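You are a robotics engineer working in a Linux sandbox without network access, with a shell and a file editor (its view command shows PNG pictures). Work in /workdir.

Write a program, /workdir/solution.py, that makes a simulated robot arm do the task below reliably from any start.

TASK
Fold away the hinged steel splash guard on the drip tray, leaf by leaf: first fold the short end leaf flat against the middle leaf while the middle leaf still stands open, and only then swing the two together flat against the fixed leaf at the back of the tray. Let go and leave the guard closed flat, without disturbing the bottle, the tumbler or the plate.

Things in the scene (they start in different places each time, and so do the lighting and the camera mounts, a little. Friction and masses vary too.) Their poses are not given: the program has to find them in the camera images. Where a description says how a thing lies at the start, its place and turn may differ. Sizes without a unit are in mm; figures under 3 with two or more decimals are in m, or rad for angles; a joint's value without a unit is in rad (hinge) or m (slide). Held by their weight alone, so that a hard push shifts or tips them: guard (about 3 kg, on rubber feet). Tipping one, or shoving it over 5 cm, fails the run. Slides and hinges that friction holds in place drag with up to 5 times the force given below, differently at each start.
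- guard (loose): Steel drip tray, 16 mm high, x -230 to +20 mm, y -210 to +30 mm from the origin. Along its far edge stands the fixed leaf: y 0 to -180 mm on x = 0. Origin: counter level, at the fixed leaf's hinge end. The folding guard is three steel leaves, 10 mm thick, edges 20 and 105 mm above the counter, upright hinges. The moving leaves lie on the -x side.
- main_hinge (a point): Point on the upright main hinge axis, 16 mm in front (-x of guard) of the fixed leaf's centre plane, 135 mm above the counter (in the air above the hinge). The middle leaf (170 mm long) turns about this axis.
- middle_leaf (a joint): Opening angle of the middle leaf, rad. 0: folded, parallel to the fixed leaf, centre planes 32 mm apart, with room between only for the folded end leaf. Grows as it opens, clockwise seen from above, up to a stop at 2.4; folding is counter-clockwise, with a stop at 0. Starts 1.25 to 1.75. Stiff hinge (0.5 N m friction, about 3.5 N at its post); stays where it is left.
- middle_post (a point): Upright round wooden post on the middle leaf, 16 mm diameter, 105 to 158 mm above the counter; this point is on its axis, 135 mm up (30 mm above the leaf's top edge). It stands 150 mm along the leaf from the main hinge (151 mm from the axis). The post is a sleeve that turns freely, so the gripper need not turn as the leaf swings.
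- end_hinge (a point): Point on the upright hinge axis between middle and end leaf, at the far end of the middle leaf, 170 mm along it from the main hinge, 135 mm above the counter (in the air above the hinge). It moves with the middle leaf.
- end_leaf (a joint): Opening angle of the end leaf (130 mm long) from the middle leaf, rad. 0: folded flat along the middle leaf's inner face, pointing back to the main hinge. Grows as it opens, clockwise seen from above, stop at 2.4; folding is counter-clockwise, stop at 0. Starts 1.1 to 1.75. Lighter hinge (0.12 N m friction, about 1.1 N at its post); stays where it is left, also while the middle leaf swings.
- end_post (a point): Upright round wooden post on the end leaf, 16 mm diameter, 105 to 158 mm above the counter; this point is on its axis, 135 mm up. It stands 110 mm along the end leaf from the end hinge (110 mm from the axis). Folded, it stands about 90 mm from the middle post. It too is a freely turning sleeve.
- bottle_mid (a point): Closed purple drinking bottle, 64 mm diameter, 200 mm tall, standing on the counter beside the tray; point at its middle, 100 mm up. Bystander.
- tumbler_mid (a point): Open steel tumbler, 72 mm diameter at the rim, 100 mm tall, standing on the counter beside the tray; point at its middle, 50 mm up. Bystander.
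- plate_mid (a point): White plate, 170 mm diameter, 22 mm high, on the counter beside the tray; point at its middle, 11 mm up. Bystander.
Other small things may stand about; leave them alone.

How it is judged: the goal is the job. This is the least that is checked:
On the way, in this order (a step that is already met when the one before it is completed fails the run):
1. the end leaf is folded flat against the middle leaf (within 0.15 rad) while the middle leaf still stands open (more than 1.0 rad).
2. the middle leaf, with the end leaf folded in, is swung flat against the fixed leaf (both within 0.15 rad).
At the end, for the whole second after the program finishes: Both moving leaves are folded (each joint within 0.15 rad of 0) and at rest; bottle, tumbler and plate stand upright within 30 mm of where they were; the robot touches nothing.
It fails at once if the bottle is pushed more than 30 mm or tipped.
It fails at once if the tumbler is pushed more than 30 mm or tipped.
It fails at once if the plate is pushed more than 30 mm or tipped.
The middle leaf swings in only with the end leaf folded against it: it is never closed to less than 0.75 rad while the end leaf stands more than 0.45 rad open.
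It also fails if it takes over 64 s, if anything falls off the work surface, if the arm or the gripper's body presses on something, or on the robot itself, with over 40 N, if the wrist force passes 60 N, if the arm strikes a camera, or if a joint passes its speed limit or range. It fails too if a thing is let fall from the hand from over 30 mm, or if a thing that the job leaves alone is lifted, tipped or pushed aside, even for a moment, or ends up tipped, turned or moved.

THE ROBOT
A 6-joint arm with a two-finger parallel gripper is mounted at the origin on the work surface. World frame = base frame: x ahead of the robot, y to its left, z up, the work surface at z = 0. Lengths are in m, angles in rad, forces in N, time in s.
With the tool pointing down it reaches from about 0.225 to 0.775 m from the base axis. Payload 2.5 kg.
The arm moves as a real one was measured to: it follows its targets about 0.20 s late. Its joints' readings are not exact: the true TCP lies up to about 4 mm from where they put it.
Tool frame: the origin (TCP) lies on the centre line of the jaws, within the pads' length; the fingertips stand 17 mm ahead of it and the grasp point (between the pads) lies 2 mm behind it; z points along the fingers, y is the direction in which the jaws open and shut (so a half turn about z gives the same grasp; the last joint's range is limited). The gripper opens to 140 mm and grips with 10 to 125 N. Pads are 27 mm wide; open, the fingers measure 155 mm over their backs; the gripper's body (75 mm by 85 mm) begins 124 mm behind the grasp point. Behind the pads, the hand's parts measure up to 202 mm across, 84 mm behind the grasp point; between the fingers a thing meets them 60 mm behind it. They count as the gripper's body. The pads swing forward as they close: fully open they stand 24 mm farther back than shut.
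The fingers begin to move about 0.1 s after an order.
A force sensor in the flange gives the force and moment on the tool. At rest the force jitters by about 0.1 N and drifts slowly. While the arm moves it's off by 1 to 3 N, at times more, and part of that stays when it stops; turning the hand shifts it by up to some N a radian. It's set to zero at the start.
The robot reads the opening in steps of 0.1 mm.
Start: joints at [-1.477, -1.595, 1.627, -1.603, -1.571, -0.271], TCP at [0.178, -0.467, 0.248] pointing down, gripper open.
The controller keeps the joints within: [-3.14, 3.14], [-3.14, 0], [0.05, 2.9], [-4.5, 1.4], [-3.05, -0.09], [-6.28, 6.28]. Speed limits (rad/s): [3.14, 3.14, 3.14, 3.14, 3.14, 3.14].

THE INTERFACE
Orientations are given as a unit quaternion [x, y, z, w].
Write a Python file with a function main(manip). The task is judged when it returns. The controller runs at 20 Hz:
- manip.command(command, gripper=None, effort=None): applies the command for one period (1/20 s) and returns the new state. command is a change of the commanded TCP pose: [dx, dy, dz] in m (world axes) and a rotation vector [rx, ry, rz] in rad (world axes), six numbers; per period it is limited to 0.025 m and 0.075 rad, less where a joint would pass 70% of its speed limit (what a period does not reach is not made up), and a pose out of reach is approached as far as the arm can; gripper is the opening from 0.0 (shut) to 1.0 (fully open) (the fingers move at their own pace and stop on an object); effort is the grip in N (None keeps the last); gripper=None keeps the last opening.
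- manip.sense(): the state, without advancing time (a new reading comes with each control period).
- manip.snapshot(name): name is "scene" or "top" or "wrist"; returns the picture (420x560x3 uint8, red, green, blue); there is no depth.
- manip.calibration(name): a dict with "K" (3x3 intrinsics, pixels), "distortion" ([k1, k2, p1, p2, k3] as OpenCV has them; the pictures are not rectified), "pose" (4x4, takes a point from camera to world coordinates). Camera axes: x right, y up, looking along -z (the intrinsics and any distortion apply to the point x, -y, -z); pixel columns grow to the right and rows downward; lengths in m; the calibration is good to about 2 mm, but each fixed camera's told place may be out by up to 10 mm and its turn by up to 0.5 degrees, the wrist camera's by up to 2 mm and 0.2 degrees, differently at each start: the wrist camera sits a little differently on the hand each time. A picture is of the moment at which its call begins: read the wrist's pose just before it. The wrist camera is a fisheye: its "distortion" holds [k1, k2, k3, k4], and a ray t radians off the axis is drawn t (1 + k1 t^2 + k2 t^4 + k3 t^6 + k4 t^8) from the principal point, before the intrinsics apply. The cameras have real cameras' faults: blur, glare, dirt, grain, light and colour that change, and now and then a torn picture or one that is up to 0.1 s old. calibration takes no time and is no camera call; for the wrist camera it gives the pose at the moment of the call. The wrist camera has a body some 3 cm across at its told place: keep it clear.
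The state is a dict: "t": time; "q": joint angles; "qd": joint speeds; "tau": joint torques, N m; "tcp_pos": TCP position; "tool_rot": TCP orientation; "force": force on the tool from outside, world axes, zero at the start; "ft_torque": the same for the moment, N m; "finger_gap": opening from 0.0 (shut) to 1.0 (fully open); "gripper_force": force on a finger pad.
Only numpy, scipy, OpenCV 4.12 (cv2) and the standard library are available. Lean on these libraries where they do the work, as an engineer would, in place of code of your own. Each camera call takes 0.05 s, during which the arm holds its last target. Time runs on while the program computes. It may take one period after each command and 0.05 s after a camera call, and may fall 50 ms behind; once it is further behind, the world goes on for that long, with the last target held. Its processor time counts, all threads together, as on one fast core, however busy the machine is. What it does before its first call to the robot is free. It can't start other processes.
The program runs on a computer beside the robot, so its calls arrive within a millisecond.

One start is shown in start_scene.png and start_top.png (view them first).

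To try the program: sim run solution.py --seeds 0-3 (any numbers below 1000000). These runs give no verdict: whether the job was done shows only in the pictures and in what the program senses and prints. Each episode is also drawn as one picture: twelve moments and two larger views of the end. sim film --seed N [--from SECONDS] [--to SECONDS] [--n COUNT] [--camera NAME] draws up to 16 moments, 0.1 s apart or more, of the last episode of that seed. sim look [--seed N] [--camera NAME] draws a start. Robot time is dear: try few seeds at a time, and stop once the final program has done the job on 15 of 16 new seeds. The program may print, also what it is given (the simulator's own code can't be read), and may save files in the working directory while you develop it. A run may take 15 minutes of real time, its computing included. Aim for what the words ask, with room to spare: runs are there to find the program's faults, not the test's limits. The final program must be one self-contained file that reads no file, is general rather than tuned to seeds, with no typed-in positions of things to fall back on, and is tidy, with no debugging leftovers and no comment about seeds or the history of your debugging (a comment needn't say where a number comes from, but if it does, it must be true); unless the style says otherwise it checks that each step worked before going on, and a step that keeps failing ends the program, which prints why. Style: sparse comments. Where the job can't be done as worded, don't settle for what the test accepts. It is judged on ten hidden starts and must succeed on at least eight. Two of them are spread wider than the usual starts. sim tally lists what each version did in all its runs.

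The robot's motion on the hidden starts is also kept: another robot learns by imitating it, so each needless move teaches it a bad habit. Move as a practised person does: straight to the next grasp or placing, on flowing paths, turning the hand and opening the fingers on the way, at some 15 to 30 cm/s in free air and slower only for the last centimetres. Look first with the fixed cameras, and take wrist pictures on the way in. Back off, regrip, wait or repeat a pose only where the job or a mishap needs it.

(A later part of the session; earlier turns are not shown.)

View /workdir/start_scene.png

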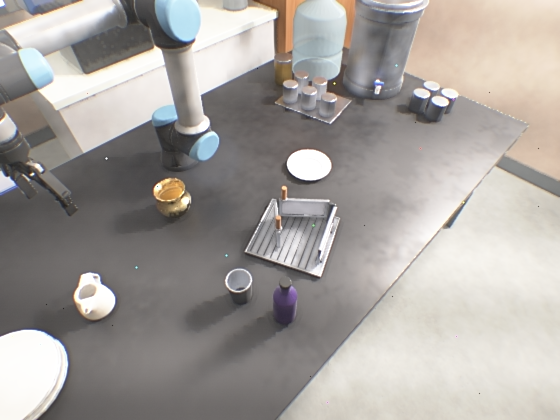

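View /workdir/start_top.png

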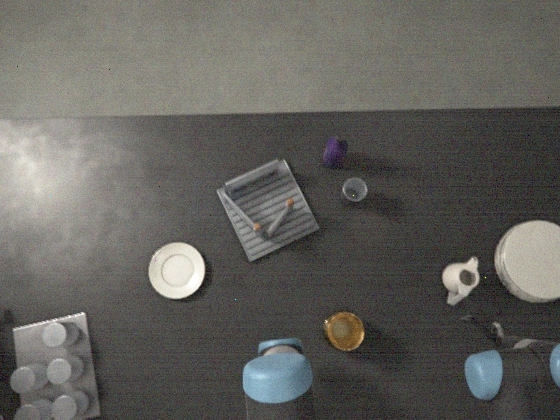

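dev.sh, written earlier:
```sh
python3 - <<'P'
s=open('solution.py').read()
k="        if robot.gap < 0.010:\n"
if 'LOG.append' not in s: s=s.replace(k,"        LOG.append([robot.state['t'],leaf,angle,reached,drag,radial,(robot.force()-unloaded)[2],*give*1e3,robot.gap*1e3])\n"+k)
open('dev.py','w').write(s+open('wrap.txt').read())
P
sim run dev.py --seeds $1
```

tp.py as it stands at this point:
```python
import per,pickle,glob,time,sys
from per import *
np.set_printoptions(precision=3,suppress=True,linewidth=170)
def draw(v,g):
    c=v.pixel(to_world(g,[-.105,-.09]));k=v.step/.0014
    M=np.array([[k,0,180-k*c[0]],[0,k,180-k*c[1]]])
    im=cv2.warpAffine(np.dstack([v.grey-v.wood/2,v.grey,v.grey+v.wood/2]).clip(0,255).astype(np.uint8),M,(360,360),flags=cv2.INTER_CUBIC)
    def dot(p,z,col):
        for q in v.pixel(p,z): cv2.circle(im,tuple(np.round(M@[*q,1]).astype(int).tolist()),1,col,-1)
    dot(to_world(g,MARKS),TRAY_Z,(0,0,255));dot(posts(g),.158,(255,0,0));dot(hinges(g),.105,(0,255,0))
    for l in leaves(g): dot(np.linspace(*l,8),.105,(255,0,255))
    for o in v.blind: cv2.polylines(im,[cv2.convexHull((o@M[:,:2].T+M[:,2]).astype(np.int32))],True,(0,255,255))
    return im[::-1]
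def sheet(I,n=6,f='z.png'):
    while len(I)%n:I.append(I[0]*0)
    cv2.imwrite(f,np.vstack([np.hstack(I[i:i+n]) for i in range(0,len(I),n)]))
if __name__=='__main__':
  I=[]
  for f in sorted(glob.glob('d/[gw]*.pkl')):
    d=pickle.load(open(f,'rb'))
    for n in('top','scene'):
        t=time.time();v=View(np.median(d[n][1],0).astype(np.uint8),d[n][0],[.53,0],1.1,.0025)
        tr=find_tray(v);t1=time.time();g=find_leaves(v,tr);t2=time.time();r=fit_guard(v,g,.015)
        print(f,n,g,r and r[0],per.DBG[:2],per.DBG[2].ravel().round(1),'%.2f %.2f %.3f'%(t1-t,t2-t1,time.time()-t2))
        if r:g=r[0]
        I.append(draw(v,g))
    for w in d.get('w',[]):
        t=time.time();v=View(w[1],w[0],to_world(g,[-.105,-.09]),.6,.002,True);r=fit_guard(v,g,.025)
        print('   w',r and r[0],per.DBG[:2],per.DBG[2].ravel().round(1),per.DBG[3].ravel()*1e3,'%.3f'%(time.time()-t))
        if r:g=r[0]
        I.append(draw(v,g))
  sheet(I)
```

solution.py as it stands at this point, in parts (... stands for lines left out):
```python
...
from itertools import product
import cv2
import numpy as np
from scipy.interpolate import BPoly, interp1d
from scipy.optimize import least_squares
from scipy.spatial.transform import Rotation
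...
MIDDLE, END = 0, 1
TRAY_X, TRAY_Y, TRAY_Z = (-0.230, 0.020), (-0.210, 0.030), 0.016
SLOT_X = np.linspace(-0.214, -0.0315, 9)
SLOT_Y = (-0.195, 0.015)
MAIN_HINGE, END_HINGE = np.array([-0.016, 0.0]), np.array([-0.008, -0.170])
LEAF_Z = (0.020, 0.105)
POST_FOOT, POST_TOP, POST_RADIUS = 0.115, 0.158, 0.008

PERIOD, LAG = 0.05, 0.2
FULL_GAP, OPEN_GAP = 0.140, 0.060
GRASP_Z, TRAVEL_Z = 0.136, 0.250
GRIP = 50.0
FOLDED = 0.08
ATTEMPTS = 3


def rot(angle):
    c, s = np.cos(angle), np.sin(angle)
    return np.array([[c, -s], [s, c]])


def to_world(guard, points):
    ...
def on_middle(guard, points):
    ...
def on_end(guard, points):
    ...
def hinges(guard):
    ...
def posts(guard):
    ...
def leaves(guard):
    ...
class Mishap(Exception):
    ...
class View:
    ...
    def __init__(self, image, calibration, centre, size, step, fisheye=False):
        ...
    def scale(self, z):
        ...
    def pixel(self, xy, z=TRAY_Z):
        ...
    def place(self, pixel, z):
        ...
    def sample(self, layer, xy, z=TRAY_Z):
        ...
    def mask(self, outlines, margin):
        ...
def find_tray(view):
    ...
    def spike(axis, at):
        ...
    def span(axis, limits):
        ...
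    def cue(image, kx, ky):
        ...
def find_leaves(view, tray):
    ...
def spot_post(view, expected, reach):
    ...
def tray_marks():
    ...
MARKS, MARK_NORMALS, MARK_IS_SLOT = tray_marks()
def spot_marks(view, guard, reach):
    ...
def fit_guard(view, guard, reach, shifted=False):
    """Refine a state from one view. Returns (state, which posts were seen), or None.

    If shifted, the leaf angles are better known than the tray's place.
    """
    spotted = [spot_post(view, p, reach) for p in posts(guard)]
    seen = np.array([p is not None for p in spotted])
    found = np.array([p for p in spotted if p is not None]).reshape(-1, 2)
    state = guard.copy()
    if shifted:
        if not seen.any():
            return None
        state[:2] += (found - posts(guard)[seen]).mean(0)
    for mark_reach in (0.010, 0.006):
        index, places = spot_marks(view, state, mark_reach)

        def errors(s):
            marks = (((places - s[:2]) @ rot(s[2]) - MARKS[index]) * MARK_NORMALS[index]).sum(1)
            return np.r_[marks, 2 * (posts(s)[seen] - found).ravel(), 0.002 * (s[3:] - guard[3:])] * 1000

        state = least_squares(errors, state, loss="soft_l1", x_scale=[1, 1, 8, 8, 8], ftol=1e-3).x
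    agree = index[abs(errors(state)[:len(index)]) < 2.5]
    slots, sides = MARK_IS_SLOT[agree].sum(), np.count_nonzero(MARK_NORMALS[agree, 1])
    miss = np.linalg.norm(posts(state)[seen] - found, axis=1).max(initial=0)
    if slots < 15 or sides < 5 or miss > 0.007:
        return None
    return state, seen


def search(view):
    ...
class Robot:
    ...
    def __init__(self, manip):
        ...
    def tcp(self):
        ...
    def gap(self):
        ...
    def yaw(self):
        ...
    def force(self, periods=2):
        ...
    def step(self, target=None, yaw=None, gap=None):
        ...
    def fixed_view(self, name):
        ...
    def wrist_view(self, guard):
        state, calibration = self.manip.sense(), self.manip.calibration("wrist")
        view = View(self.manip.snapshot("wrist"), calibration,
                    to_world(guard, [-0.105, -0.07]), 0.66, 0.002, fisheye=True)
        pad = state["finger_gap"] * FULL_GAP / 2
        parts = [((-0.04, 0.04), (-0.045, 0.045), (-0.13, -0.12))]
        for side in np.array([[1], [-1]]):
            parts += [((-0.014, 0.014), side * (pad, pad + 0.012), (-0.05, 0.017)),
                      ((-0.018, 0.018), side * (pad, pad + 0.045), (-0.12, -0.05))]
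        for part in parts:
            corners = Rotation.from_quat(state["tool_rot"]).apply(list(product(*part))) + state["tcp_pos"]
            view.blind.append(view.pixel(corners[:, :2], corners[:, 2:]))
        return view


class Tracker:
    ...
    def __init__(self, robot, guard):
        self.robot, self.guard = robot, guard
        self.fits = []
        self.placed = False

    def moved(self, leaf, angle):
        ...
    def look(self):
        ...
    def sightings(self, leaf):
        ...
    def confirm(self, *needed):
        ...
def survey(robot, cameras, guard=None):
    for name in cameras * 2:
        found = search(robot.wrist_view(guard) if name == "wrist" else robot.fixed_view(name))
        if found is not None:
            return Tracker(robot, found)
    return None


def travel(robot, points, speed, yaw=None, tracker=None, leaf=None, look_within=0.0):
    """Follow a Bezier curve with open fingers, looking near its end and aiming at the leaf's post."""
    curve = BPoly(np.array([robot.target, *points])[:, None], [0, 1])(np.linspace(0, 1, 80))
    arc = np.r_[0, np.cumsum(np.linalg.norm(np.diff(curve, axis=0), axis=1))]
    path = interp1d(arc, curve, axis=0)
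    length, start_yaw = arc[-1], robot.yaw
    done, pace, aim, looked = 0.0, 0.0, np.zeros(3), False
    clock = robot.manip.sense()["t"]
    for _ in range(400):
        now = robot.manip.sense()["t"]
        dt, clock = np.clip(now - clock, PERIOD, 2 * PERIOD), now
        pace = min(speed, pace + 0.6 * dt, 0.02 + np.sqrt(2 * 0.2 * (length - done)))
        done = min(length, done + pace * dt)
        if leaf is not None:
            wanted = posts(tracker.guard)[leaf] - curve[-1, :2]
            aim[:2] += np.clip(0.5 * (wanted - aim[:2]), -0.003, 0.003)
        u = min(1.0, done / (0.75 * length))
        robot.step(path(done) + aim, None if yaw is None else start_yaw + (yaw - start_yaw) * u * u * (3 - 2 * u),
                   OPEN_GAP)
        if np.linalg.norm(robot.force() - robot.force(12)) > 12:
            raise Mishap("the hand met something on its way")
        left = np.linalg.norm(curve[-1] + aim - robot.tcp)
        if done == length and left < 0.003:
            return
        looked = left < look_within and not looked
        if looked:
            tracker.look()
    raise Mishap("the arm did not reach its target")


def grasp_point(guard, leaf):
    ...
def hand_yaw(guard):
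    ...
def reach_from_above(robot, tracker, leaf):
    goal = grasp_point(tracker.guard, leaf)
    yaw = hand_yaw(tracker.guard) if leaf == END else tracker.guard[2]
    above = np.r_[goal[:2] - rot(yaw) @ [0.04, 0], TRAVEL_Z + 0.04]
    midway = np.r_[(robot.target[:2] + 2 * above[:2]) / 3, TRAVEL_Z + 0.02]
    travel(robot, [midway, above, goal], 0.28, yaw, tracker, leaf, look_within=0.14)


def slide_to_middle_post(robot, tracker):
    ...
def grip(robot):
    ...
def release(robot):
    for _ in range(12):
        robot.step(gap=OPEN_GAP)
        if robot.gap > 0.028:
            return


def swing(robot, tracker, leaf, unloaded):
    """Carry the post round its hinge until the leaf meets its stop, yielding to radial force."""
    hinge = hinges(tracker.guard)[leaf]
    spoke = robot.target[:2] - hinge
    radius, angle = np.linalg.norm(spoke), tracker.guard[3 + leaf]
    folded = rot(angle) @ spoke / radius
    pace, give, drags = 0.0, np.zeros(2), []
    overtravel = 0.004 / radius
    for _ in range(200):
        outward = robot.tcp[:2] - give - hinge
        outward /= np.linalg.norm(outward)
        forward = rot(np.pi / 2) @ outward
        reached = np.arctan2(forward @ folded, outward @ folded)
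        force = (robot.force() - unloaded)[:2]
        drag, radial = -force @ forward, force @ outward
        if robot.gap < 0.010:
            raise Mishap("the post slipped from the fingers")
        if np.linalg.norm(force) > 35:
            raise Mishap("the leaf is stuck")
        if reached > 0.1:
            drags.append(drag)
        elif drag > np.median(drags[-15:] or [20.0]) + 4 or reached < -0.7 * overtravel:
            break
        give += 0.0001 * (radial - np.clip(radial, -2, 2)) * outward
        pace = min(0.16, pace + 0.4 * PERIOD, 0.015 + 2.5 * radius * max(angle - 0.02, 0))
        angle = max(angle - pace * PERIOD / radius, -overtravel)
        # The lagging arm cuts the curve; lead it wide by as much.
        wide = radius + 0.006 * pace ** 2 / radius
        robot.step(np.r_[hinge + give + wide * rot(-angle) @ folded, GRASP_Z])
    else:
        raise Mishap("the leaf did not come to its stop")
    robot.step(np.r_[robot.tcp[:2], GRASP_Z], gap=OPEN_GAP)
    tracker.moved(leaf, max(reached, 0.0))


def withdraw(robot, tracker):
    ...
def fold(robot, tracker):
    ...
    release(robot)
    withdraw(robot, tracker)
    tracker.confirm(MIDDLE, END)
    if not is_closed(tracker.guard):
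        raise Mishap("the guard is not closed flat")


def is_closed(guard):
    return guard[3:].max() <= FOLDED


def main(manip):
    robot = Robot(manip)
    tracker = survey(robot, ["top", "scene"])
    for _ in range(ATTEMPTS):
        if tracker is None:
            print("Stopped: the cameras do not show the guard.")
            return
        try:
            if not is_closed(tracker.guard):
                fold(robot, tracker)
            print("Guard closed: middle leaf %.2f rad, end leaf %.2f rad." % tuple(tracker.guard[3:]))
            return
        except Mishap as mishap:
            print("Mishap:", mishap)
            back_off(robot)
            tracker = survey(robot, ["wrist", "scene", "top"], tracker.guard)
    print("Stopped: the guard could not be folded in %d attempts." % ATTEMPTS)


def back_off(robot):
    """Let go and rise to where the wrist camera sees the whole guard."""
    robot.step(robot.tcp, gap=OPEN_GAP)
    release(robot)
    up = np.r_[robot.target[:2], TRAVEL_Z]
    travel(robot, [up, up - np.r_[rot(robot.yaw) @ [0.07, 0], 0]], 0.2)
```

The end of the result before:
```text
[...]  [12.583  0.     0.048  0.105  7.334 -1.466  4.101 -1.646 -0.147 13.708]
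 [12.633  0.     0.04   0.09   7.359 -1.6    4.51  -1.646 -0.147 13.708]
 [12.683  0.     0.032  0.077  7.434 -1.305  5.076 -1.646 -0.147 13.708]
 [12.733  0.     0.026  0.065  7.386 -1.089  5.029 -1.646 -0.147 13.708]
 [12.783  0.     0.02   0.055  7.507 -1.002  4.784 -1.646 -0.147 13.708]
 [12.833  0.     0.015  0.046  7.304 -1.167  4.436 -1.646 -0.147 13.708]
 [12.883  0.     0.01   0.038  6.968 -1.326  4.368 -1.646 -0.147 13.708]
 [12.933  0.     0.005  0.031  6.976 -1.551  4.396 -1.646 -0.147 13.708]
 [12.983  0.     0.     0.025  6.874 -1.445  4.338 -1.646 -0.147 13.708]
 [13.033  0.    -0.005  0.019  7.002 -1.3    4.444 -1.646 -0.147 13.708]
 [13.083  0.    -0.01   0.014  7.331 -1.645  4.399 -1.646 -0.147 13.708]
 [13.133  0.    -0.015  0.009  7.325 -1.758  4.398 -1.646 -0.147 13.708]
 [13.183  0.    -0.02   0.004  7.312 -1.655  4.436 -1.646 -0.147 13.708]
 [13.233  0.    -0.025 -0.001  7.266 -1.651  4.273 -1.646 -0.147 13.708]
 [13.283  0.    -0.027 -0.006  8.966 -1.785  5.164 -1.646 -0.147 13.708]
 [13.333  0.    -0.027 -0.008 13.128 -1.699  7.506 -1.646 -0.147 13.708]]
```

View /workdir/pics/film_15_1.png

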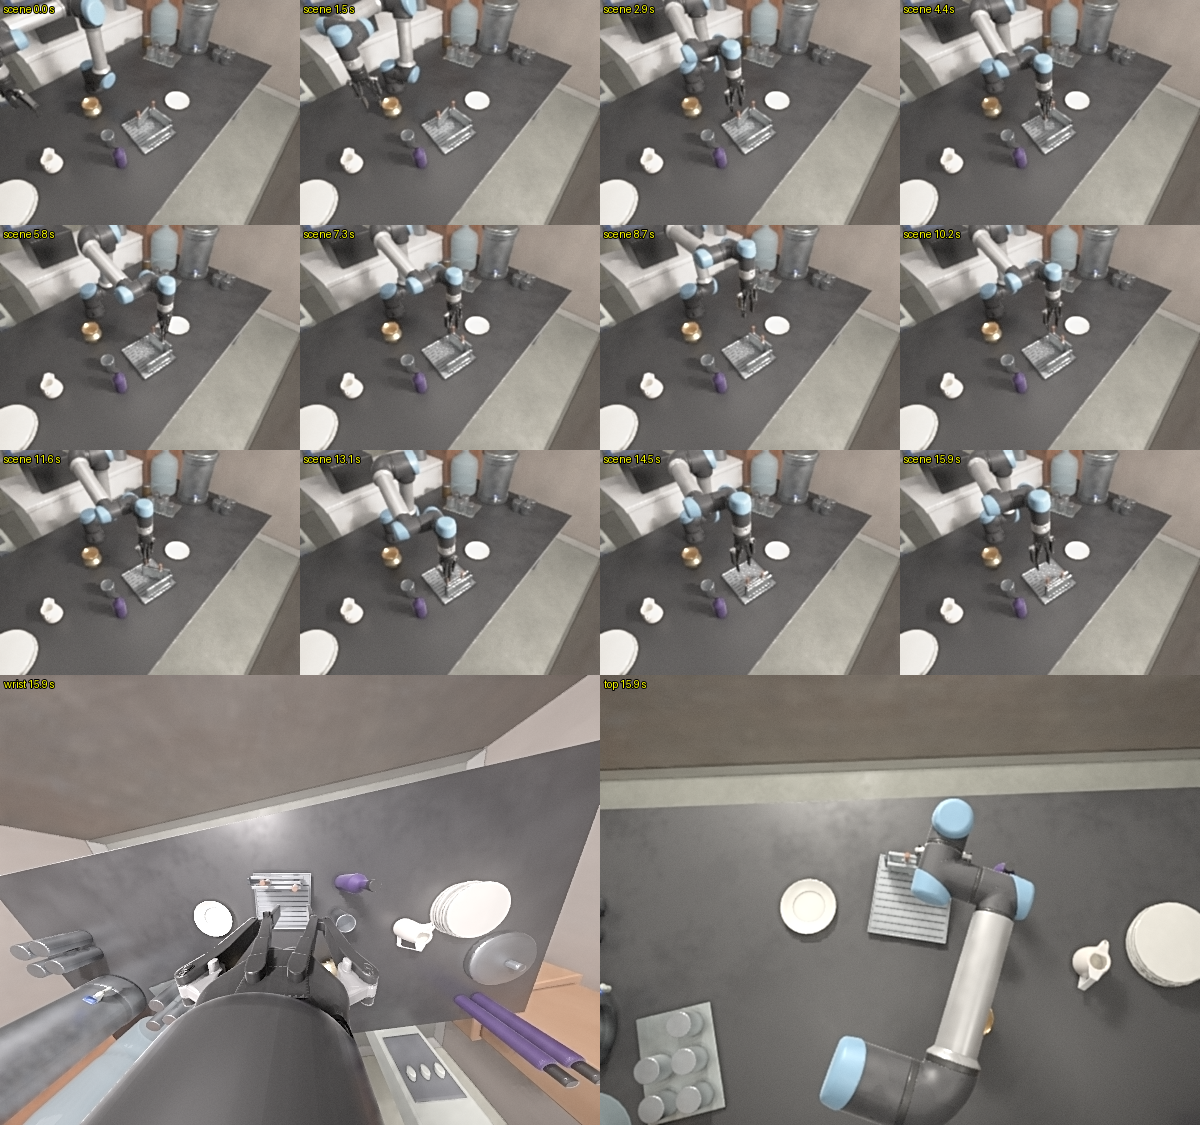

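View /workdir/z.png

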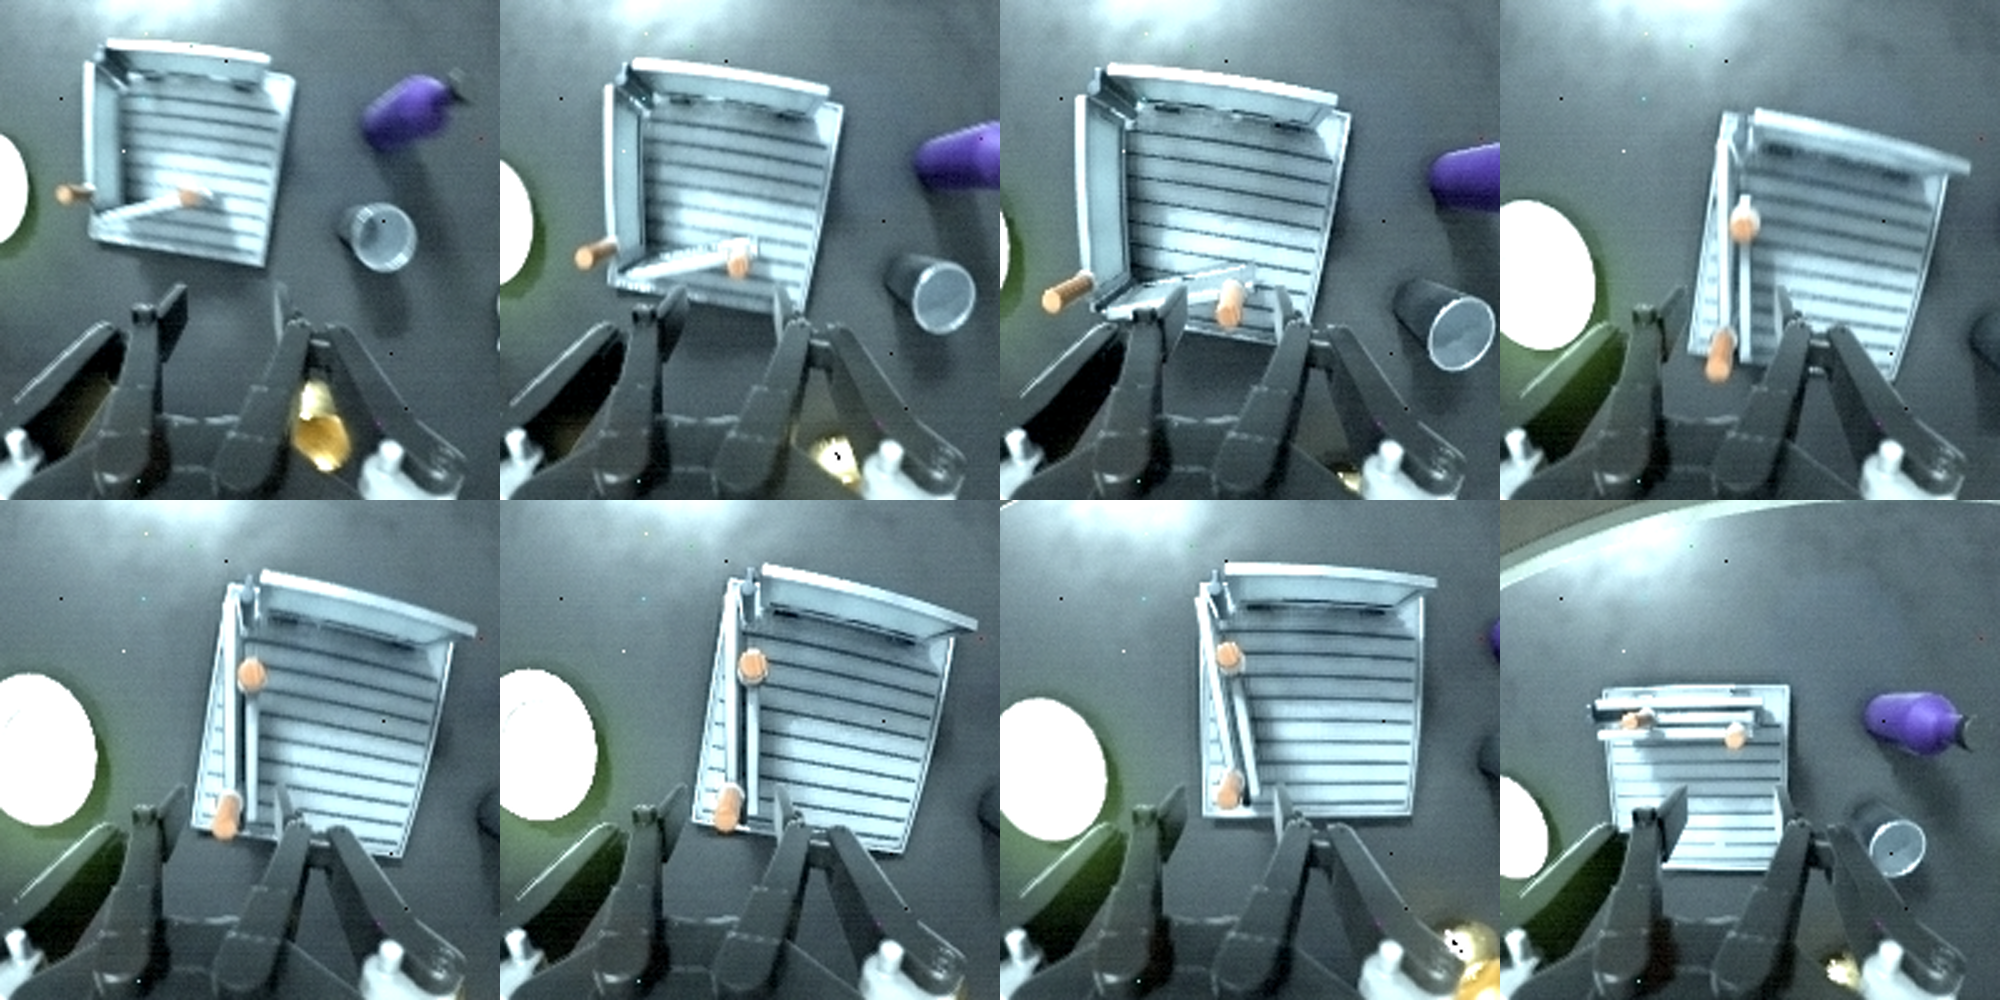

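```bash
cd /workdir; python3 - <<'E'
import pickle,numpy as np
from solution import *
np.set_printoptions(precision=2,suppress=True,linewidth=170)
d=pickle.load(open('d/r68850727.pkl','rb'));T=d['traj'];g=d['looks'][6][4][0];h=hinges(g)[1]
cmd=np.cumsum(T[:,8:11],0)+d['pics'][0][1]['tcp_pos']
k=(T[:,0]>3.3)&(T[:,0]<6.9)
print(np.c_[T[k,0],np.linalg.norm(T[k,1:3]-h,axis=1)*1e3,np.linalg.norm(cmd[k,:2]-h,axis=1)*1e3,T[k,3]*1e3,T[k,4:8]])
E
```

```text
[[  3.33 109.04 110.18 138.99   1.62   6.31  -0.33  60.05]
 [  3.43 109.67 110.31 137.12   1.98   6.38   0.44  60.05]
 [  3.48 109.87 110.31 136.67   2.19   6.54   0.35  60.05]
 [  3.53 110.02 110.31 136.41   1.87   6.6    0.2   60.05]
 [  3.58 110.13 110.31 136.25   2.06   6.58  -0.15  50.06]
 [  3.63 110.2  110.31 136.15   2.36   6.59   0.03  37.7 ]
 [  3.68 110.24 110.31 136.08   2.24   6.56   0.07  25.18]
 [  3.73 110.2  110.31 136.06   0.47   8.65   8.29  13.71]
 [  3.78 110.17 110.31 136.2    0.38   8.32   3.64  13.71]
 [  3.83 110.16 110.32 136.2    0.32   8.31   3.69  13.71]
 [  3.88 110.13 110.38 136.19  -0.4    8.26   4.19  13.71]
 [  3.93 110.12 110.49 136.2   -1.02   8.45   3.97  13.71]
 [  3.98 110.14 110.62 136.2   -1.26   8.35   3.9   13.71]
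 [  4.03 110.18 110.78 136.13  -1.47   8.25   3.31  13.71]
 [  4.08 110.21 110.99 136.14  -1.43   7.67   2.43  13.71]
 [  4.13 110.28 111.27 136.14  -1.33   7.03   2.21  13.71]
 [  4.18 110.37 111.59 136.15  -1.62   6.16   1.7   13.71]
 [  4.23 110.48 111.59 136.16  -1.11   5.32   0.63  13.71]
 [  4.28 110.6  111.59 136.16  -1.1    5.25   0.19  13.71]
 [  4.33 110.73 111.58 136.17  -0.83   3.46   0.34  13.71]
 [  4.38 110.84 111.58 136.16   0.21   3.07  -0.31  13.71]
 [  4.43 110.96 111.57 136.16   1.21   1.04  -1.21  13.71]
 [  4.48 111.08 111.68 136.15   2.3    0.41  -1.9   13.71]
 [  4.53 111.21 111.91 136.15   3.86  -0.64  -2.66  13.71]
 [  4.58 111.35 112.13 136.14   4.85  -1.97  -2.74  13.71]
 [  4.63 111.52 112.31 136.13   7.01  -1.56  -3.88  13.71]
 [  4.68 111.7  112.67 136.11   6.87  -1.97  -4.45  13.71]
 [  4.73 111.91 113.13 136.09   7.26  -0.73  -3.26  13.71]
 [  4.78 112.14 113.59 136.06   6.51  -0.2   -3.62  13.71]
 [  4.83 112.4  114.   136.03   5.31   1.42  -2.15  13.71]
 [  4.88 112.66 114.29 136.01   3.67   2.19  -1.26  13.71]
 [  4.93 112.91 114.4  135.97   1.35   3.41  -0.29  13.71]
 [  4.98 113.14 114.3  136.02  -0.72   3.51   1.91  13.71]
 [  5.03 113.32 114.23 135.99  -1.8    4.62   2.76  13.71]
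 [  5.08 113.43 114.13 135.98  -2.83   5.45   2.67  13.71]
 [  5.13 113.51 113.9  135.97  -2.18   5.11   3.08  13.71]
 [  5.18 113.54 113.64 135.97  -2.63   4.91   3.17  13.71]
 [  5.23 113.54 113.41 135.97  -1.79   5.42   2.1   13.71]
 [  5.28 113.52 113.19 135.99  -1.27   4.19   1.28  13.71]
 [  5.33 113.49 113.05 136.01  -0.16   4.04   0.97  13.71]
 [  5.38 113.43 112.99 136.03   1.28   3.45   0.18  13.71]
 [  5.43 113.39 112.97 136.03   2.57   3.14  -0.47  13.71]
 [  5.48 113.35 112.96 136.04   3.21   3.47  -0.71  13.71]
 [  5.53 113.33 112.94 136.04   4.19   3.3   -0.71  13.71]
 [  5.58 113.31 112.93 136.05   4.33   3.24  -1.12  13.71]
 [  5.63 113.3  112.97 136.05   4.68   3.37  -1.27  13.71]
 [  5.68 113.3  113.04 136.06   4.73   3.23  -1.62  13.71]
 [  5.73 113.3  113.12 136.05   4.72   3.4   -1.33  13.71]
 [  5.78 113.32 113.21 136.05   4.93   3.06  -1.52  13.71]
 [  5.83 113.34 113.31 136.04   4.64   3.07  -1.23  13.71]
 [  5.88 113.37 113.41 136.04   4.07   3.35  -1.29  13.71]
 [  5.93 113.41 113.47 136.03   3.75   3.53  -0.97  13.71]
 [  5.98 113.45 113.48 136.03   2.64   2.37  -0.68  13.71]
 [  6.03 113.48 113.48 136.03   2.22   1.07  -0.2   13.71]
 [  6.08 113.51 113.48 136.02   2.07   0.53  -0.09  13.71]
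 [  6.13 113.53 113.48 136.02   1.91   1.2   -0.07  13.71]
 [  6.18 113.43 113.48 135.89   1.87   6.23   0.2   23.54]
 [  6.23 113.46 113.48 135.96   1.77   6.04  -0.01  36.06]
 [  6.28 113.47 111.99 135.99   1.67   5.95  -0.1   48.57]
 [  6.33 113.34 109.   135.99   1.74   6.14  -0.04  59.  ]
 [  6.38 112.74 104.53 135.98   2.04   5.95  -0.1   59.9 ]
 [  6.43 111.29  98.56 135.9    3.1    6.54   0.18  60.05]
 [  6.48 108.88  91.12 135.93   3.48   5.72  -0.47  60.05]
 [  6.53 105.25  82.19 135.93   3.43   6.23  -0.09  60.05]
 [  6.58 100.31  73.34 135.95   2.89   6.01   0.42  60.05]
 [  6.63  94.13  65.09 136.01   3.44   5.88   0.16  60.05]
 [  6.68  87.07  57.46 136.08   1.97   5.28  -0.11  60.05]
 [  6.73  79.56  50.45 136.16   2.36   5.     0.66  60.05]
 [  6.78  71.96  44.08 136.22   1.76   6.65  -0.39  60.05]
 [  6.83  64.53  38.37 136.27   2.05   6.6   -1.36  60.05]
 [  6.88  57.43  33.35 136.29   2.7    6.24  -0.33  60.05]]
```

```bash
cd /workdir; python3 - <<'E'
s=open('solution.py').read()
s=s.replace("((-0.04, 0.04), (-0.045, 0.045), (-0.13, -0.12))","((-0.02, 0.02), (-0.045, 0.045), (-0.13, -0.12))")
s=s.replace("0.002 * (s[3:] - guard[3:])","stay * (s[3:] - guard[3:])").replace("    for mark_reach in","    stay = np.where(seen, 0.002, 0.1)\n    for mark_reach in")
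s=s.replace("pace, give, drags = 0.0, np.zeros(2), []","pace, give, drags = 0.0, 0.0, []")
s=s.replace("outward = robot.tcp[:2] - give - hinge","outward = robot.tcp[:2] - hinge")
s=s.replace("(radial - np.clip(radial, -2, 2)) * outward","(radial - np.clip(radial, -2, 2))")
s=s.replace("wide = radius + 0.006","wide = radius + give + 0.007").replace("hinge + give + wide","hinge + wide")
s=s.replace("0.015 + 2.5 * radius * max(angle - 0.02, 0))","np.sqrt(0.015 ** 2 + 0.6 * max(radius * angle - 0.005, 0)))")
s=s.replace("self.robot, self.guard = robot, guard","self.robot, self.guard = robot, guard.copy()")
open('solution.py','w').write(s)
E
sed -i 's/\*give\*1e3/give*1e3/' dev.sh; sed -i 's/l\[-1,7:9\]/l[-1,7]/' wrap.txt; bash dev.sh 2-5
```

```text
seed 2: ran (12.42 s, 0.28 s of it while the program computed)
  peaks (forces smoothed over 0.04 s; joint_speed as a share of its limit): {'wrist_N': 14.0, 'joint_speed': 0.23}
  printed:
    Guard closed: middle leaf -0.00 rad, end leaf -0.00 rad.
    id 62560779 start [0.626 0.078 0.1   1.52  1.6  ] fits me/me/me/me/me/me/me/me/me/me/me/me/me/me
    leaf 1 drag med 5.0 max 11.0 last 11.0 radial -4.1..6.9 fz -3.8..7.4 reached -0.017 give 2.8
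    leaf 0 drag med 7.7 max 12.0 last 12.0 radial -4.2..2.8 fz 0.6..8.2 reached -0.005 give -1.1
    tray moved [ 2.53  -0.267  4.296]
seed 3: ran (12.04 s, 0.24 s of it while the program computed)
  peaks (forces smoothed over 0.04 s; joint_speed as a share of its limit): {'wrist_N': 14.2, 'joint_speed': 0.25}
  printed:
    Guard closed: middle leaf -0.01 rad, end leaf 0.00 rad.
    id 60071347 start [0.601 0.135 0.26  1.32  1.36 ] fits me/me/me/me/me/me/me/me/me/me/me/me/me
    leaf 1 drag med 1.7 max 9.5 last 9.5 radial -4.2..7.0 fz -2.3..8.6 reached -0.012 give 2.4
    leaf 0 drag med 7.7 max 14.0 last 14.0 radial -2.4..2.2 fz 0.3..8.2 reached -0.007 give -0.1
    tray moved [1.446 0.153 3.301]
seed 4: ran (12.27 s, 0.23 s of it while the program computed)
  peaks (forces smoothed over 0.04 s; joint_speed as a share of its limit): {'wrist_N': 21.12, 'joint_speed': 0.26}
  printed:
    Guard closed: middle leaf -0.01 rad, end leaf -0.00 rad.
    id 60280738 start [ 0.603  0.074 -0.22   1.52   1.36 ] fits me/me/me/me/me/me/me/me/me/me/me/me/me/me
    leaf 1 drag med 4.0 max 10.1 last 10.1 radial -4.0..7.7 fz -4.7..6.9 reached -0.016 give 4.2
    leaf 0 drag med 8.1 max 12.9 last 12.9 radial -4.5..5.4 fz 2.3..9.3 reached -0.000 give 0.2
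    tray moved [ 2.233 -1.449  0.078]
seed 5: ran (12.05 s, 0.2 s of it while the program computed)
  peaks (forces smoothed over 0.04 s; joint_speed as a share of its limit): {'wrist_N': 12.59, 'joint_speed': 0.24}
  printed:
    Guard closed: middle leaf 0.01 rad, end leaf 0.00 rad.
    id 69580901 start [0.696 0.09  0.06  1.28  1.32 ] fits me/me/me/me/me/me/me/me/me/me/me/me/me
    leaf 1 drag med 3.4 max 7.8 last 7.8 radial -3.0..6.0 fz -0.9..6.9 reached -0.016 give 1.9
    leaf 0 drag med 5.3 max 12.2 last 12.2 radial -4.2..1.8 fz -0.3..7.6 reached -0.006 give -1.7
    tray moved [ 2.895 -0.864  0.951]
seed 2 drawn, picture: /workdir/pics/film_19_2.png
seed 3 drawn, picture: /workdir/pics/film_19_3.png
seed 4 drawn, picture: /workdir/pics/film_19_4.png
seed 5 drawn, picture: /workdir/pics/film_19_5.png
4 run
```

```bash
cd /workdir; cat > res.py <<'E'
import pickle,sys,numpy as np
from solution import *
np.set_printoptions(precision=1,suppress=True,linewidth=170)
for k in sys.argv[1:]:
  d=pickle.load(open('d/r%s.pkl'%k,'rb'));print(k)
  for i,g,re,sh,r in d['looks']:
    n,st,c,im=d['pics'][i]
    if n!='wrist' or not r: continue
    g=r[0];v=View(im,c,to_world(g,[-.105,-.07]),.66,.002,True);P=[spot_post(v,p,.02) for p in posts(g)]
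    if any(p is None for p in P):continue
    print('%.2f'%st['t'],st['tcp_pos']*1e3,'tray',g[:3]*1e3,'ab %.3f %.3f'%tuple(g[3:]),'posts',np.ravel(P)*1e3,'res(leaf frame)',((P-posts(g))@rot(g[2]-g[3])).ravel()*1e3)
  T=d['traj'];L=d['log']
  for leaf in(1,0):
    t=L[L[:,1]==leaf][[0,-1],0];print('tcp',[T[np.argmin(abs(T[:,0]-x)),1:3]*1e3 for x in t])
E
python3 res.py 62560779 60071347 69580901
```

```text
62560779
2.33 [ 386.4 -109.2  241.5] tray [611.2  68.4 107.5] ab 1.570 1.531 posts [445.3  66.2 433.6 -53.6] res(leaf frame) [ 0.3  0.8 -0.1 -0.2]
2.48 [403.6 -85.3 225.4] tray [611.   70.6 110.1] ab 1.556 1.553 posts [445.5  65.9 433.1 -54.2] res(leaf frame) [ 0.3  1.2 -0.2 -0.1]
2.62 [414.6 -70.4 204.4] tray [611.   71.1 111.4] ab 1.553 1.554 posts [445.3  65.3 433.7 -54.2] res(leaf frame) [ 0.6  1.  -0.6  0.2]
2.77 [421.5 -61.7 182. ] tray [611.   71.9 112.1] ab 1.549 1.551 posts [445.5  65.3 434.4 -54.1] res(leaf frame) [ 0.8  1.1 -0.5  0. ]
2.92 [426.8 -57.3 161.9] tray [611.   72.2 112.4] ab 1.545 1.544 posts [446.1  65.3 435.8 -54.8] res(leaf frame) [ 0.5  1.7 -0.1 -0.1]
3.08 [430.9 -55.4 146.4] tray [611.1  72.5 112.8] ab 1.542 1.558 posts [446.   65.2 434.7 -54.9] res(leaf frame) [ 0.4  1.6 -0.4 -0. ]
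3.23 [433.3 -54.8 138.8] tray [611.3  72.6 111.9] ab 1.543 1.553 posts [446.1  65.3 435.2 -54.4] res(leaf frame) [ 0.6  1.4 -0.5 -0.1]
6.67 [481.8  65.  136.4] tray [613.1  72.8 110.7] ab 1.536 0.004 posts [447.8  65.3 539.3  61.8] res(leaf frame) [-0.   1.3  0.3  1.4]
6.83 [464.2  65.2 136.3] tray [612.3  72.8 112.7] ab 1.537 0.006 posts [447.5  64.9 536.9  61.3] res(leaf frame) [ 0.3  1.8  0.2 -0.3]
6.97 [452.1  65.2 136.2] tray [612.   72.8 113.7] ab 1.533 -0.004 posts [447.9  63.9 536.3  62. ] res(leaf frame) [ 0.6  2.4  0.2 -0.6]
10.72 [580.3 -80.9 198.7] tray [613.8  71.7 117.5] ab -0.001 0.002 posts [599.7 -80.5 605.1   9.5] res(leaf frame) [ 0.   0.6 -0.2 -0.7]
10.88 [570.9 -82.1 214. ] tray [613.5  71.7 117.1] ab -0.005 -0.002 posts [599.9 -80.5 604.5   9.1] res(leaf frame) [-0.   0.6 -0.3 -1.1]
11.03 [562.9 -83.1 224.7] tray [613.5  71.6 115.6] ab -0.004 -0.005 posts [599.7 -80.5 604.4   8.9] res(leaf frame) [ 0.   0.5 -0.1 -1.3]
tcp [array([435.3, -54.6]), array([538.3,  64.3])]
tcp [array([446.1,  65.2]), array([598. , -78.5])]
60071347
2.44 [444.6 -98.4 237. ] tray [597.4 137.3 264.1] ab 1.311 1.346 posts [445.5  72.6 499.9 -31. ] res(leaf frame) [0.2 1.5 0.1 0.1]
2.59 [462.6 -75.4 220.4] tray [597.3 138.6 262.8] ab 1.300 1.371 posts [445.1  72.4 499.1 -32.6] res(leaf frame) [-0.1  0.7  0.3 -0.2]
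2.74 [476.6 -56.4 199.8] tray [597.6 139.7 267.6] ab 1.299 1.322 posts [450.7  72.5 504.2 -28.5] res(leaf frame) [ 2.5  4.9  0.1 -0.4]
2.89 [486.7 -43.9 178.2] tray [597.4 139.2 264. ] ab 1.296 1.372 posts [446.   71.8 500.2 -32.5] res(leaf frame) [ 0.6  0.8  0.4 -0. ]
3.04 [494.2 -36.6 159. ] tray [597.3 139.6 265.2] ab 1.293 1.369 posts [446.3  71.6 500.8 -32.1] res(leaf frame) [ 0.6  0.9  0.1 -0.2]
3.19 [498.  -33.1 144.5] tray [597.3 140.  265.3] ab 1.290 1.370 posts [446.8  71.6 501.2 -31.4] res(leaf frame) [ 0.6  1.3 -0.4  0.1]
6.49 [479.5  85.2 136.3] tray [598.3 140.3 265.1] ab 1.300 0.005 posts [447.6  73.2 532.4 105.2] res(leaf frame) [1.1 1.6 0.3 0.9]
6.64 [463.2  78.8 136.3] tray [597.7 140.3 266.3] ab 1.295 0.012 posts [448.4  72.8 531.4 104.2] res(leaf frame) [ 1.2  2.6 -0.1  0. ]
6.79 [451.5  74.8 136.2] tray [597.5 140.4 266.5] ab 1.294 0.005 posts [448.2  72.6 531.  104.5] res(leaf frame) [ 1.3  2.5  0.1 -0. ]
10.34 [591.8 -21.6 198.7] tray [599.3 139.8 268.5] ab -0.005 0.004 posts [609.1 -12.7 600.6  77.1] res(leaf frame) [ 0.2  0.4 -0.1 -0.8]
10.49 [583.6 -26.4 214. ] tray [598.9 139.8 269. ] ab -0.006 0.004 posts [608.9 -12.8 600.4  77. ] res(leaf frame) [ 0.1  0.3 -0.1 -1. ]
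10.64 [576.7 -30.5 224.7] tray [598.8 139.6 268. ] ab -0.005 0.006 posts [608.1 -13.1 600.   76.9] res(leaf frame) [-0.1  0.3 -0.4 -0.7]
tcp [array([500.6, -31.6]), array([531.8, 106.6])]
tcp [array([445.7,  72.9]), array([607.1, -12.2])]
69580901
2.50 [ 507.3 -113.5  236.5] tray [696.7  89.4  88.6] ab 1.280 1.328 posts [537.5  47.8 576.9 -61.9] res(leaf frame) [ 0.3  2.1  0.2 -0.5]
2.65 [528.5 -93.2 220.2] tray [696.7  90.2  90.7] ab 1.274 1.350 posts [537.6  47.1 576.5 -62.9] res(leaf frame) [ 0.4  1.7  0.  -0.1]
2.80 [547.5 -79.6 199.9] tray [697.1  90.5  90.5] ab 1.274 1.343 posts [537.8  47.1 577.4 -62.1] res(leaf frame) [ 0.7  1.4 -0.2 -0.2]
2.95 [561.1 -71.1 178.4] tray [697.2  90.7  90.3] ab 1.273 1.336 posts [538.1  47.  578.5 -61.7] res(leaf frame) [ 0.9  1.5 -0.  -0.2]
3.10 [569.7 -66.2 159.2] tray [697.4  90.9  90.1] ab 1.272 1.336 posts [538.6  46.9 578.8 -61.2] res(leaf frame) [ 1.1  1.6 -0.5  0.1]
3.25 [574.8 -63.5 144.7] tray [697.6  91.   90.2] ab 1.271 1.331 posts [539.1  46.9 579.2 -61. ] res(leaf frame) [ 1.2  2.  -0.5 -0.4]
6.55 [572.5  55.6 136.3] tray [699.3  90.4  82.3] ab 1.264 -0.003 posts [541.   47.  627.9  66.5] res(leaf frame) [0.9 2.4 0.2 0.1]
6.70 [555.5  51.6 136.3] tray [698.5  90.5  85. ] ab 1.266 0.005 posts [540.2  47.  627.1  65.7] res(leaf frame) [ 0.8  2.3 -0.  -0.2]
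6.85 [543.7  48.5 136.2] tray [697.4  90.2  84.7] ab 1.263 -0.001 posts [538.2  46.4 626.5  66.2] res(leaf frame) [0.5 1.4 0.1 0.5]
10.35 [663.4 -66.5 198.7] tray [700.2  90.   93.7] ab 0.008 0.004 posts [681.2 -61.7 689.7  27.5] res(leaf frame) [ 0.   0.6 -0.3 -1.2]
10.50 [654.5 -69.9 214. ] tray [700.3  89.9  91.8] ab 0.006 0.002 posts [681.2 -61.9 689.7  28.1] res(leaf frame) [-0.   0.5  0.  -0.5]
10.65 [647.  -72.8 224.7] tray [699.9  89.8  90.7] ab 0.007 0.007 posts [680.8 -61.9 689.7  28.1] res(leaf frame) [ 0.2  0.5 -0.1 -0.5]
tcp [array([579. , -61.3]), array([627.2,  68.8])]
tcp [array([538.1,  46.9]), array([680. , -59.8])]
```

```bash
cd /workdir; python3 - <<'E'
s=open('solution.py').read()
def rep(a,b):
    global s
    assert s.count(a)==1,a
    s=s.replace(a,b)
rep("PERIOD, LAG = 0.05, 0.2","PERIOD = 0.05")
rep("FOLDED = 0.08\n","FOLDED = 0.08\nSTOP_ZONE = 0.06\n")
rep("""    clock = robot.manip.sense()["t"]
    for _ in range(400):
        now = robot.manip.sense()["t"]
""","""    clock, free = robot.manip.sense()["t"], robot.force(1)
    deadline = clock + length / speed + 4.0
    while clock < deadline:
        now = robot.manip.sense()["t"]
""")
rep("""        robot.step(path(done) + aim, None if yaw is None else start_yaw + (yaw - start_yaw) * u * u * (3 - 2 * u),
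                   OPEN_GAP)
        if np.linalg.norm(robot.force() - robot.force(12)) > 12:
""","""        robot.step(path(done) + aim, start_yaw + spin * u * u * (3 - 2 * u), OPEN_GAP)
        free = 0.9 * free + 0.1 * robot.force(1)
        if np.linalg.norm(robot.force(1) - free) > 12:
""")
rep("    length, start_yaw = arc[-1], robot.yaw\n","    length, start_yaw = arc[-1], robot.yaw\n    spin = 0.0 if yaw is None else yaw - start_yaw\n")
rep("look_within=0.14","look_within=0.10")
rep("if reached > 0.1:","if reached > STOP_ZONE:")
rep("drags[-15:]","drags[-12:]")
rep("""        if robot.gap > 0.028:
            return
""","""        if robot.gap > 0.028:
            return
    raise Mishap("the fingers did not open")
""")
a=s.index("def is_closed")
s=s[:a]+'''def is_closed(guard):
    return guard[3:].max() <= FOLDED


def back_off(robot):
    """Let go and rise to where the wrist camera sees the whole guard."""
    robot.step(robot.tcp, gap=OPEN_GAP)
    for _ in range(10):
        robot.step()
    robot.target = robot.tcp
    up = np.r_[robot.target[:2], max(TRAVEL_Z, robot.target[2] + 0.01)]
    travel(robot, [up, up - np.r_[rot(robot.yaw) @ [0.07, 0], 0]], 0.2)


def close_guard(robot):
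    tracker = survey(robot, ["top", "scene"])
    for _ in range(ATTEMPTS):
        try:
            fold(robot, tracker)
        except Mishap as mishap:
            print("Mishap:", mishap)
            back_off(robot)
            tracker = survey(robot, ["wrist", "scene", "top"], tracker.guard)
        if is_closed(tracker.guard):
            return tracker.guard
    raise Mishap(f"the guard is still open after {ATTEMPTS} attempts")


def main(manip):
    try:
        guard = close_guard(Robot(manip))
    except Mishap as mishap:
        print("Stopped:", mishap)
    else:
        print(f"Guard closed: middle leaf {guard[3]:.2f} rad, end leaf {guard[4]:.2f} rad.")
'''
rep("""            return Tracker(robot, found)
    return None
""","""            return Tracker(robot, found)
    raise Mishap("no camera shows the guard")
""")
rep("""    \"\"\"The same about the end hinge.\"\"\"""","""    \"\"\"World position of points given about the end hinge, as they lie when folded.\"\"\"""")
open('solution.py','w').write(s)
E
cat > ts.py <<'E'
import pickle,glob,time
from solution import *
np.set_printoptions(precision=3,suppress=True,linewidth=170)
for f in sorted(glob.glob('d/[gw]*.pkl')):
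    d=pickle.load(open(f,'rb'))
    print(f,*[search(View(np.median(d[n][1],0).astype(np.uint8),d[n][0],[.53,0],1.1,.0025)) for n in('top','scene')])
E
python3 ts.py; bash dev.sh 20-27
```

```text
d/g000.pkl [ 0.724  0.05  -0.297  1.664  1.689] [ 0.708  0.053 -0.295  1.666  1.727]
d/g001.pkl [0.624 0.077 0.108 1.551 1.567] [0.612 0.083 0.117 1.56  1.574]
d/g003.pkl [ 0.601  0.072 -0.214  1.555  1.328] [ 0.598  0.075 -0.201  1.577  1.362]
d/g004.pkl [ 0.63  -0.018 -0.364  1.697  1.346] [ 0.646 -0.019 -0.359  1.685  1.369]
d/g005.pkl [ 0.706 -0.102 -0.484  1.759  1.495] [ 0.711 -0.095 -0.48   1.739  1.542]
d/g006.pkl [0.664 0.273 0.125 1.404 1.66 ] [0.662 0.28  0.116 1.424 1.657]
d/g007.pkl [0.694 0.093 0.079 1.278 1.341] [0.693 0.09  0.097 1.283 1.332]
d/g008.pkl [0.614 0.14  0.604 1.605 1.708] [0.597 0.144 0.614 1.626 1.681]
d/g009.pkl [ 0.64   0.036 -0.228  1.325  1.685] [ 0.646  0.028 -0.224  1.333  1.706]
d/g010.pkl [ 0.631  0.104 -0.18   1.505  1.178] [ 0.637  0.112 -0.17   1.523  1.208]
d/w6023.pkl [0.599 0.135 0.263 1.298 1.368] [0.6   0.14  0.271 1.304 1.374]
d/w7074.pkl [ 0.691  0.071 -0.19   1.398  1.38 ] [ 0.704  0.055 -0.18   1.404  1.379]
seed 20: ran (12.48 s, 0.18 s of it while the program computed)
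  peaks (forces smoothed over 0.04 s; joint_speed as a share of its limit): {'wrist_N': 13.16, 'joint_speed': 0.22}
  printed:
    Guard closed: middle leaf -0.01 rad, end leaf -0.00 rad.
    id 64790962 start [0.648 0.096 0.1   1.48  1.12 ] fits me/me/me/me/e/e/e/me/me/me/me/me
    leaf 1 drag med 3.3 max 8.2 last 8.2 radial -7.9..9.4 fz -4.6..7.9 reached -0.021 give 3.0
    leaf 0 drag med 8.0 max 12.0 last 11.7 radial -3.8..2.2 fz 0.8..7.8 reached -0.019 give -1.0
    tray moved [ 2.309 -0.098  4.891]
seed 21: ran (14.64 s, 0.39 s of it while the program computed)
  peaks (forces smoothed over 0.04 s; joint_speed as a share of its limit): {'wrist_N': 1.59, 'joint_speed': 0.26}
  printed:
    Mishap: the wrist camera does not see the posts where they should be
    Mishap: the wrist camera does not see the posts where they should be
    Mishap: the wrist camera does not see the posts where they should be
    Stopped: the guard is still open after 3 attempts
    id 68501425 start [ 0.685  0.143 -0.18   1.56   1.76 ] fits me/-/-/-/-/-/-/-/-/-/-/-/me/me/-/-/-/-/-/-/-/-/-/-/me/me/-/-/-/-/-/-/-/-/-/-/me
seed 22: ran (12.01 s, 0.36 s of it while the program computed)
  peaks (forces smoothed over 0.04 s; joint_speed as a share of its limit): {'wrist_N': 22.2, 'joint_speed': 0.22}
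  printed:
    Guard closed: middle leaf -0.01 rad, end leaf -0.01 rad.
    id 64541216 start [ 0.645 -0.122 -0.42   1.48   1.76 ] fits me/me/me/me/me/me/me/me/me/-/me/me
    leaf 1 drag med 2.2 max 7.9 last 7.9 radial -2.6..4.6 fz -3.0..7.0 reached -0.015 give 2.0
    leaf 0 drag med 7.8 max 12.0 last 12.0 radial -4.1..2.6 fz 2.0..8.3 reached 0.002 give -1.2
    tray moved [ 1.304 -2.536  0.597]
seed 23: ran (12.37 s, 0.17 s of it while the program computed)
  peaks (forces smoothed over 0.04 s; joint_speed as a share of its limit): {'wrist_N': 22.41, 'joint_speed': 0.24}
  printed:
    Guard closed: middle leaf -0.01 rad, end leaf 0.00 rad.
    id 65770351 start [ 0.658 -0.035 -0.42   1.6    1.64 ] fits me/me/me/me/me/me/e/me/me/me/me/me
    leaf 1 drag med 3.3 max 7.7 last 7.7 radial -2.7..5.2 fz -3.0..6.2 reached -0.023 give 1.3
    leaf 0 drag med 8.1 max 16.9 last 16.9 radial -5.2..2.1 fz -0.8..10.5 reached 0.002 give -3.5
    tray moved [ 1.674 -1.068  0.383]
seed 24: ran (15.92 s, 1.07 s of it while the program computed)
  peaks (forces smoothed over 0.04 s; joint_speed as a share of its limit): {'wrist_N': 1.57, 'joint_speed': 0.21}
  printed:
    Mishap: the wrist camera does not see the posts where they should be
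    Mishap: the wrist camera does not see the posts where they should be
    Mishap: the wrist camera does not see the posts where they should be
    Stopped: the guard is still open after 3 attempts
    id 68070697 start [0.681 0.07  0.14  1.52  1.44 ] fits me/-/-/-/-/e/-/-/-/-/-/-/-/-/-/m/e/t/t/t/me/-/-/-/-/-/-/-/-/-/-/-/e/-/t/t/t/me/-/-/-/-/-/-/-/-/-/-/-/e/m/t/t/t/me
    tray moved [11.618  1.431 -1.992]
seed 25: ran (11.27 s, 0.23 s of it while the program computed)
  peaks (forces smoothed over 0.04 s; joint_speed as a share of its limit): {'wrist_N': 14.71, 'joint_speed': 0.26}
  printed:
    Guard closed: middle leaf 0.00 rad, end leaf -0.00 rad.
    id 61851093 start [ 0.619 -0.109 -0.1    1.24   1.2  ] fits me/me/me/me/me/e/me/me/me/me/me/me
    leaf 1 drag med 3.4 max 7.7 last 7.7 radial -5.0..7.5 fz -2.7..5.8 reached -0.002 give 1.4
    leaf 0 drag med 7.8 max 14.5 last 14.5 radial -1.5..3.8 fz -1.0..6.1 reached -0.006 give 1.1
    tray moved [ 1.333 -0.136  3.377]
seed 26: ran (12.56 s, 0.26 s of it while the program computed)
  peaks (forces smoothed over 0.04 s; joint_speed as a share of its limit): {'wrist_N': 17.04, 'joint_speed': 0.25}
  printed:
    Guard closed: middle leaf -0.00 rad, end leaf 0.00 rad.
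    id 57221678 start [0.572 0.168 0.42  1.64  1.44 ] fits me/me/me/me/me/me/e/e/me/me/me/me/me
    leaf 1 drag med 5.7 max 11.8 last 11.8 radial -4.8..8.1 fz -3.3..7.5 reached -0.015 give 3.9
    leaf 0 drag med 8.3 max 13.9 last 13.9 radial -4.4..3.5 fz -0.4..8.1 reached -0.003 give -0.7
    tray moved [ 2.227 -0.163  1.66 ]
seed 27: ran (12.8 s, 0.3 s of it while the program computed)
  peaks (forces smoothed over 0.04 s; joint_speed as a share of its limit): {'wrist_N': 17.29, 'joint_speed': 0.26}
  printed:
    Guard closed: middle leaf -0.01 rad, end leaf 0.01 rad.
    id 64551201 start [0.646 0.12  0.1   1.72  1.6  ] fits me/me/me/me/-/-/me/me/me/me/me/me
    leaf 1 drag med 2.6 max 4.3 last 4.3 radial -3.6..5.2 fz -1.9..7.2 reached -0.026 give -0.0
    leaf 0 drag med 7.8 max 14.6 last 14.6 radial -4.8..2.0 fz 1.5..7.3 reached -0.004 give -2.2
    tray moved [-0.443 -1.165  2.813]
seed 20 drawn, picture: /workdir/pics/film_27_20.png
seed 21 drawn, picture: /workdir/pics/film_27_21.png
seed 22 drawn, picture: /workdir/pics/film_27_22.png
seed 23 drawn, picture: /workdir/pics/film_27_23.png
seed 24 drawn, picture: /workdir/pics/film_27_24.png
seed 25 drawn, picture: /workdir/pics/film_27_25.png
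seed 26 drawn, picture: /workdir/pics/film_27_26.png
seed 27 drawn, picture: /workdir/pics/film_27_27.png
8 run
```

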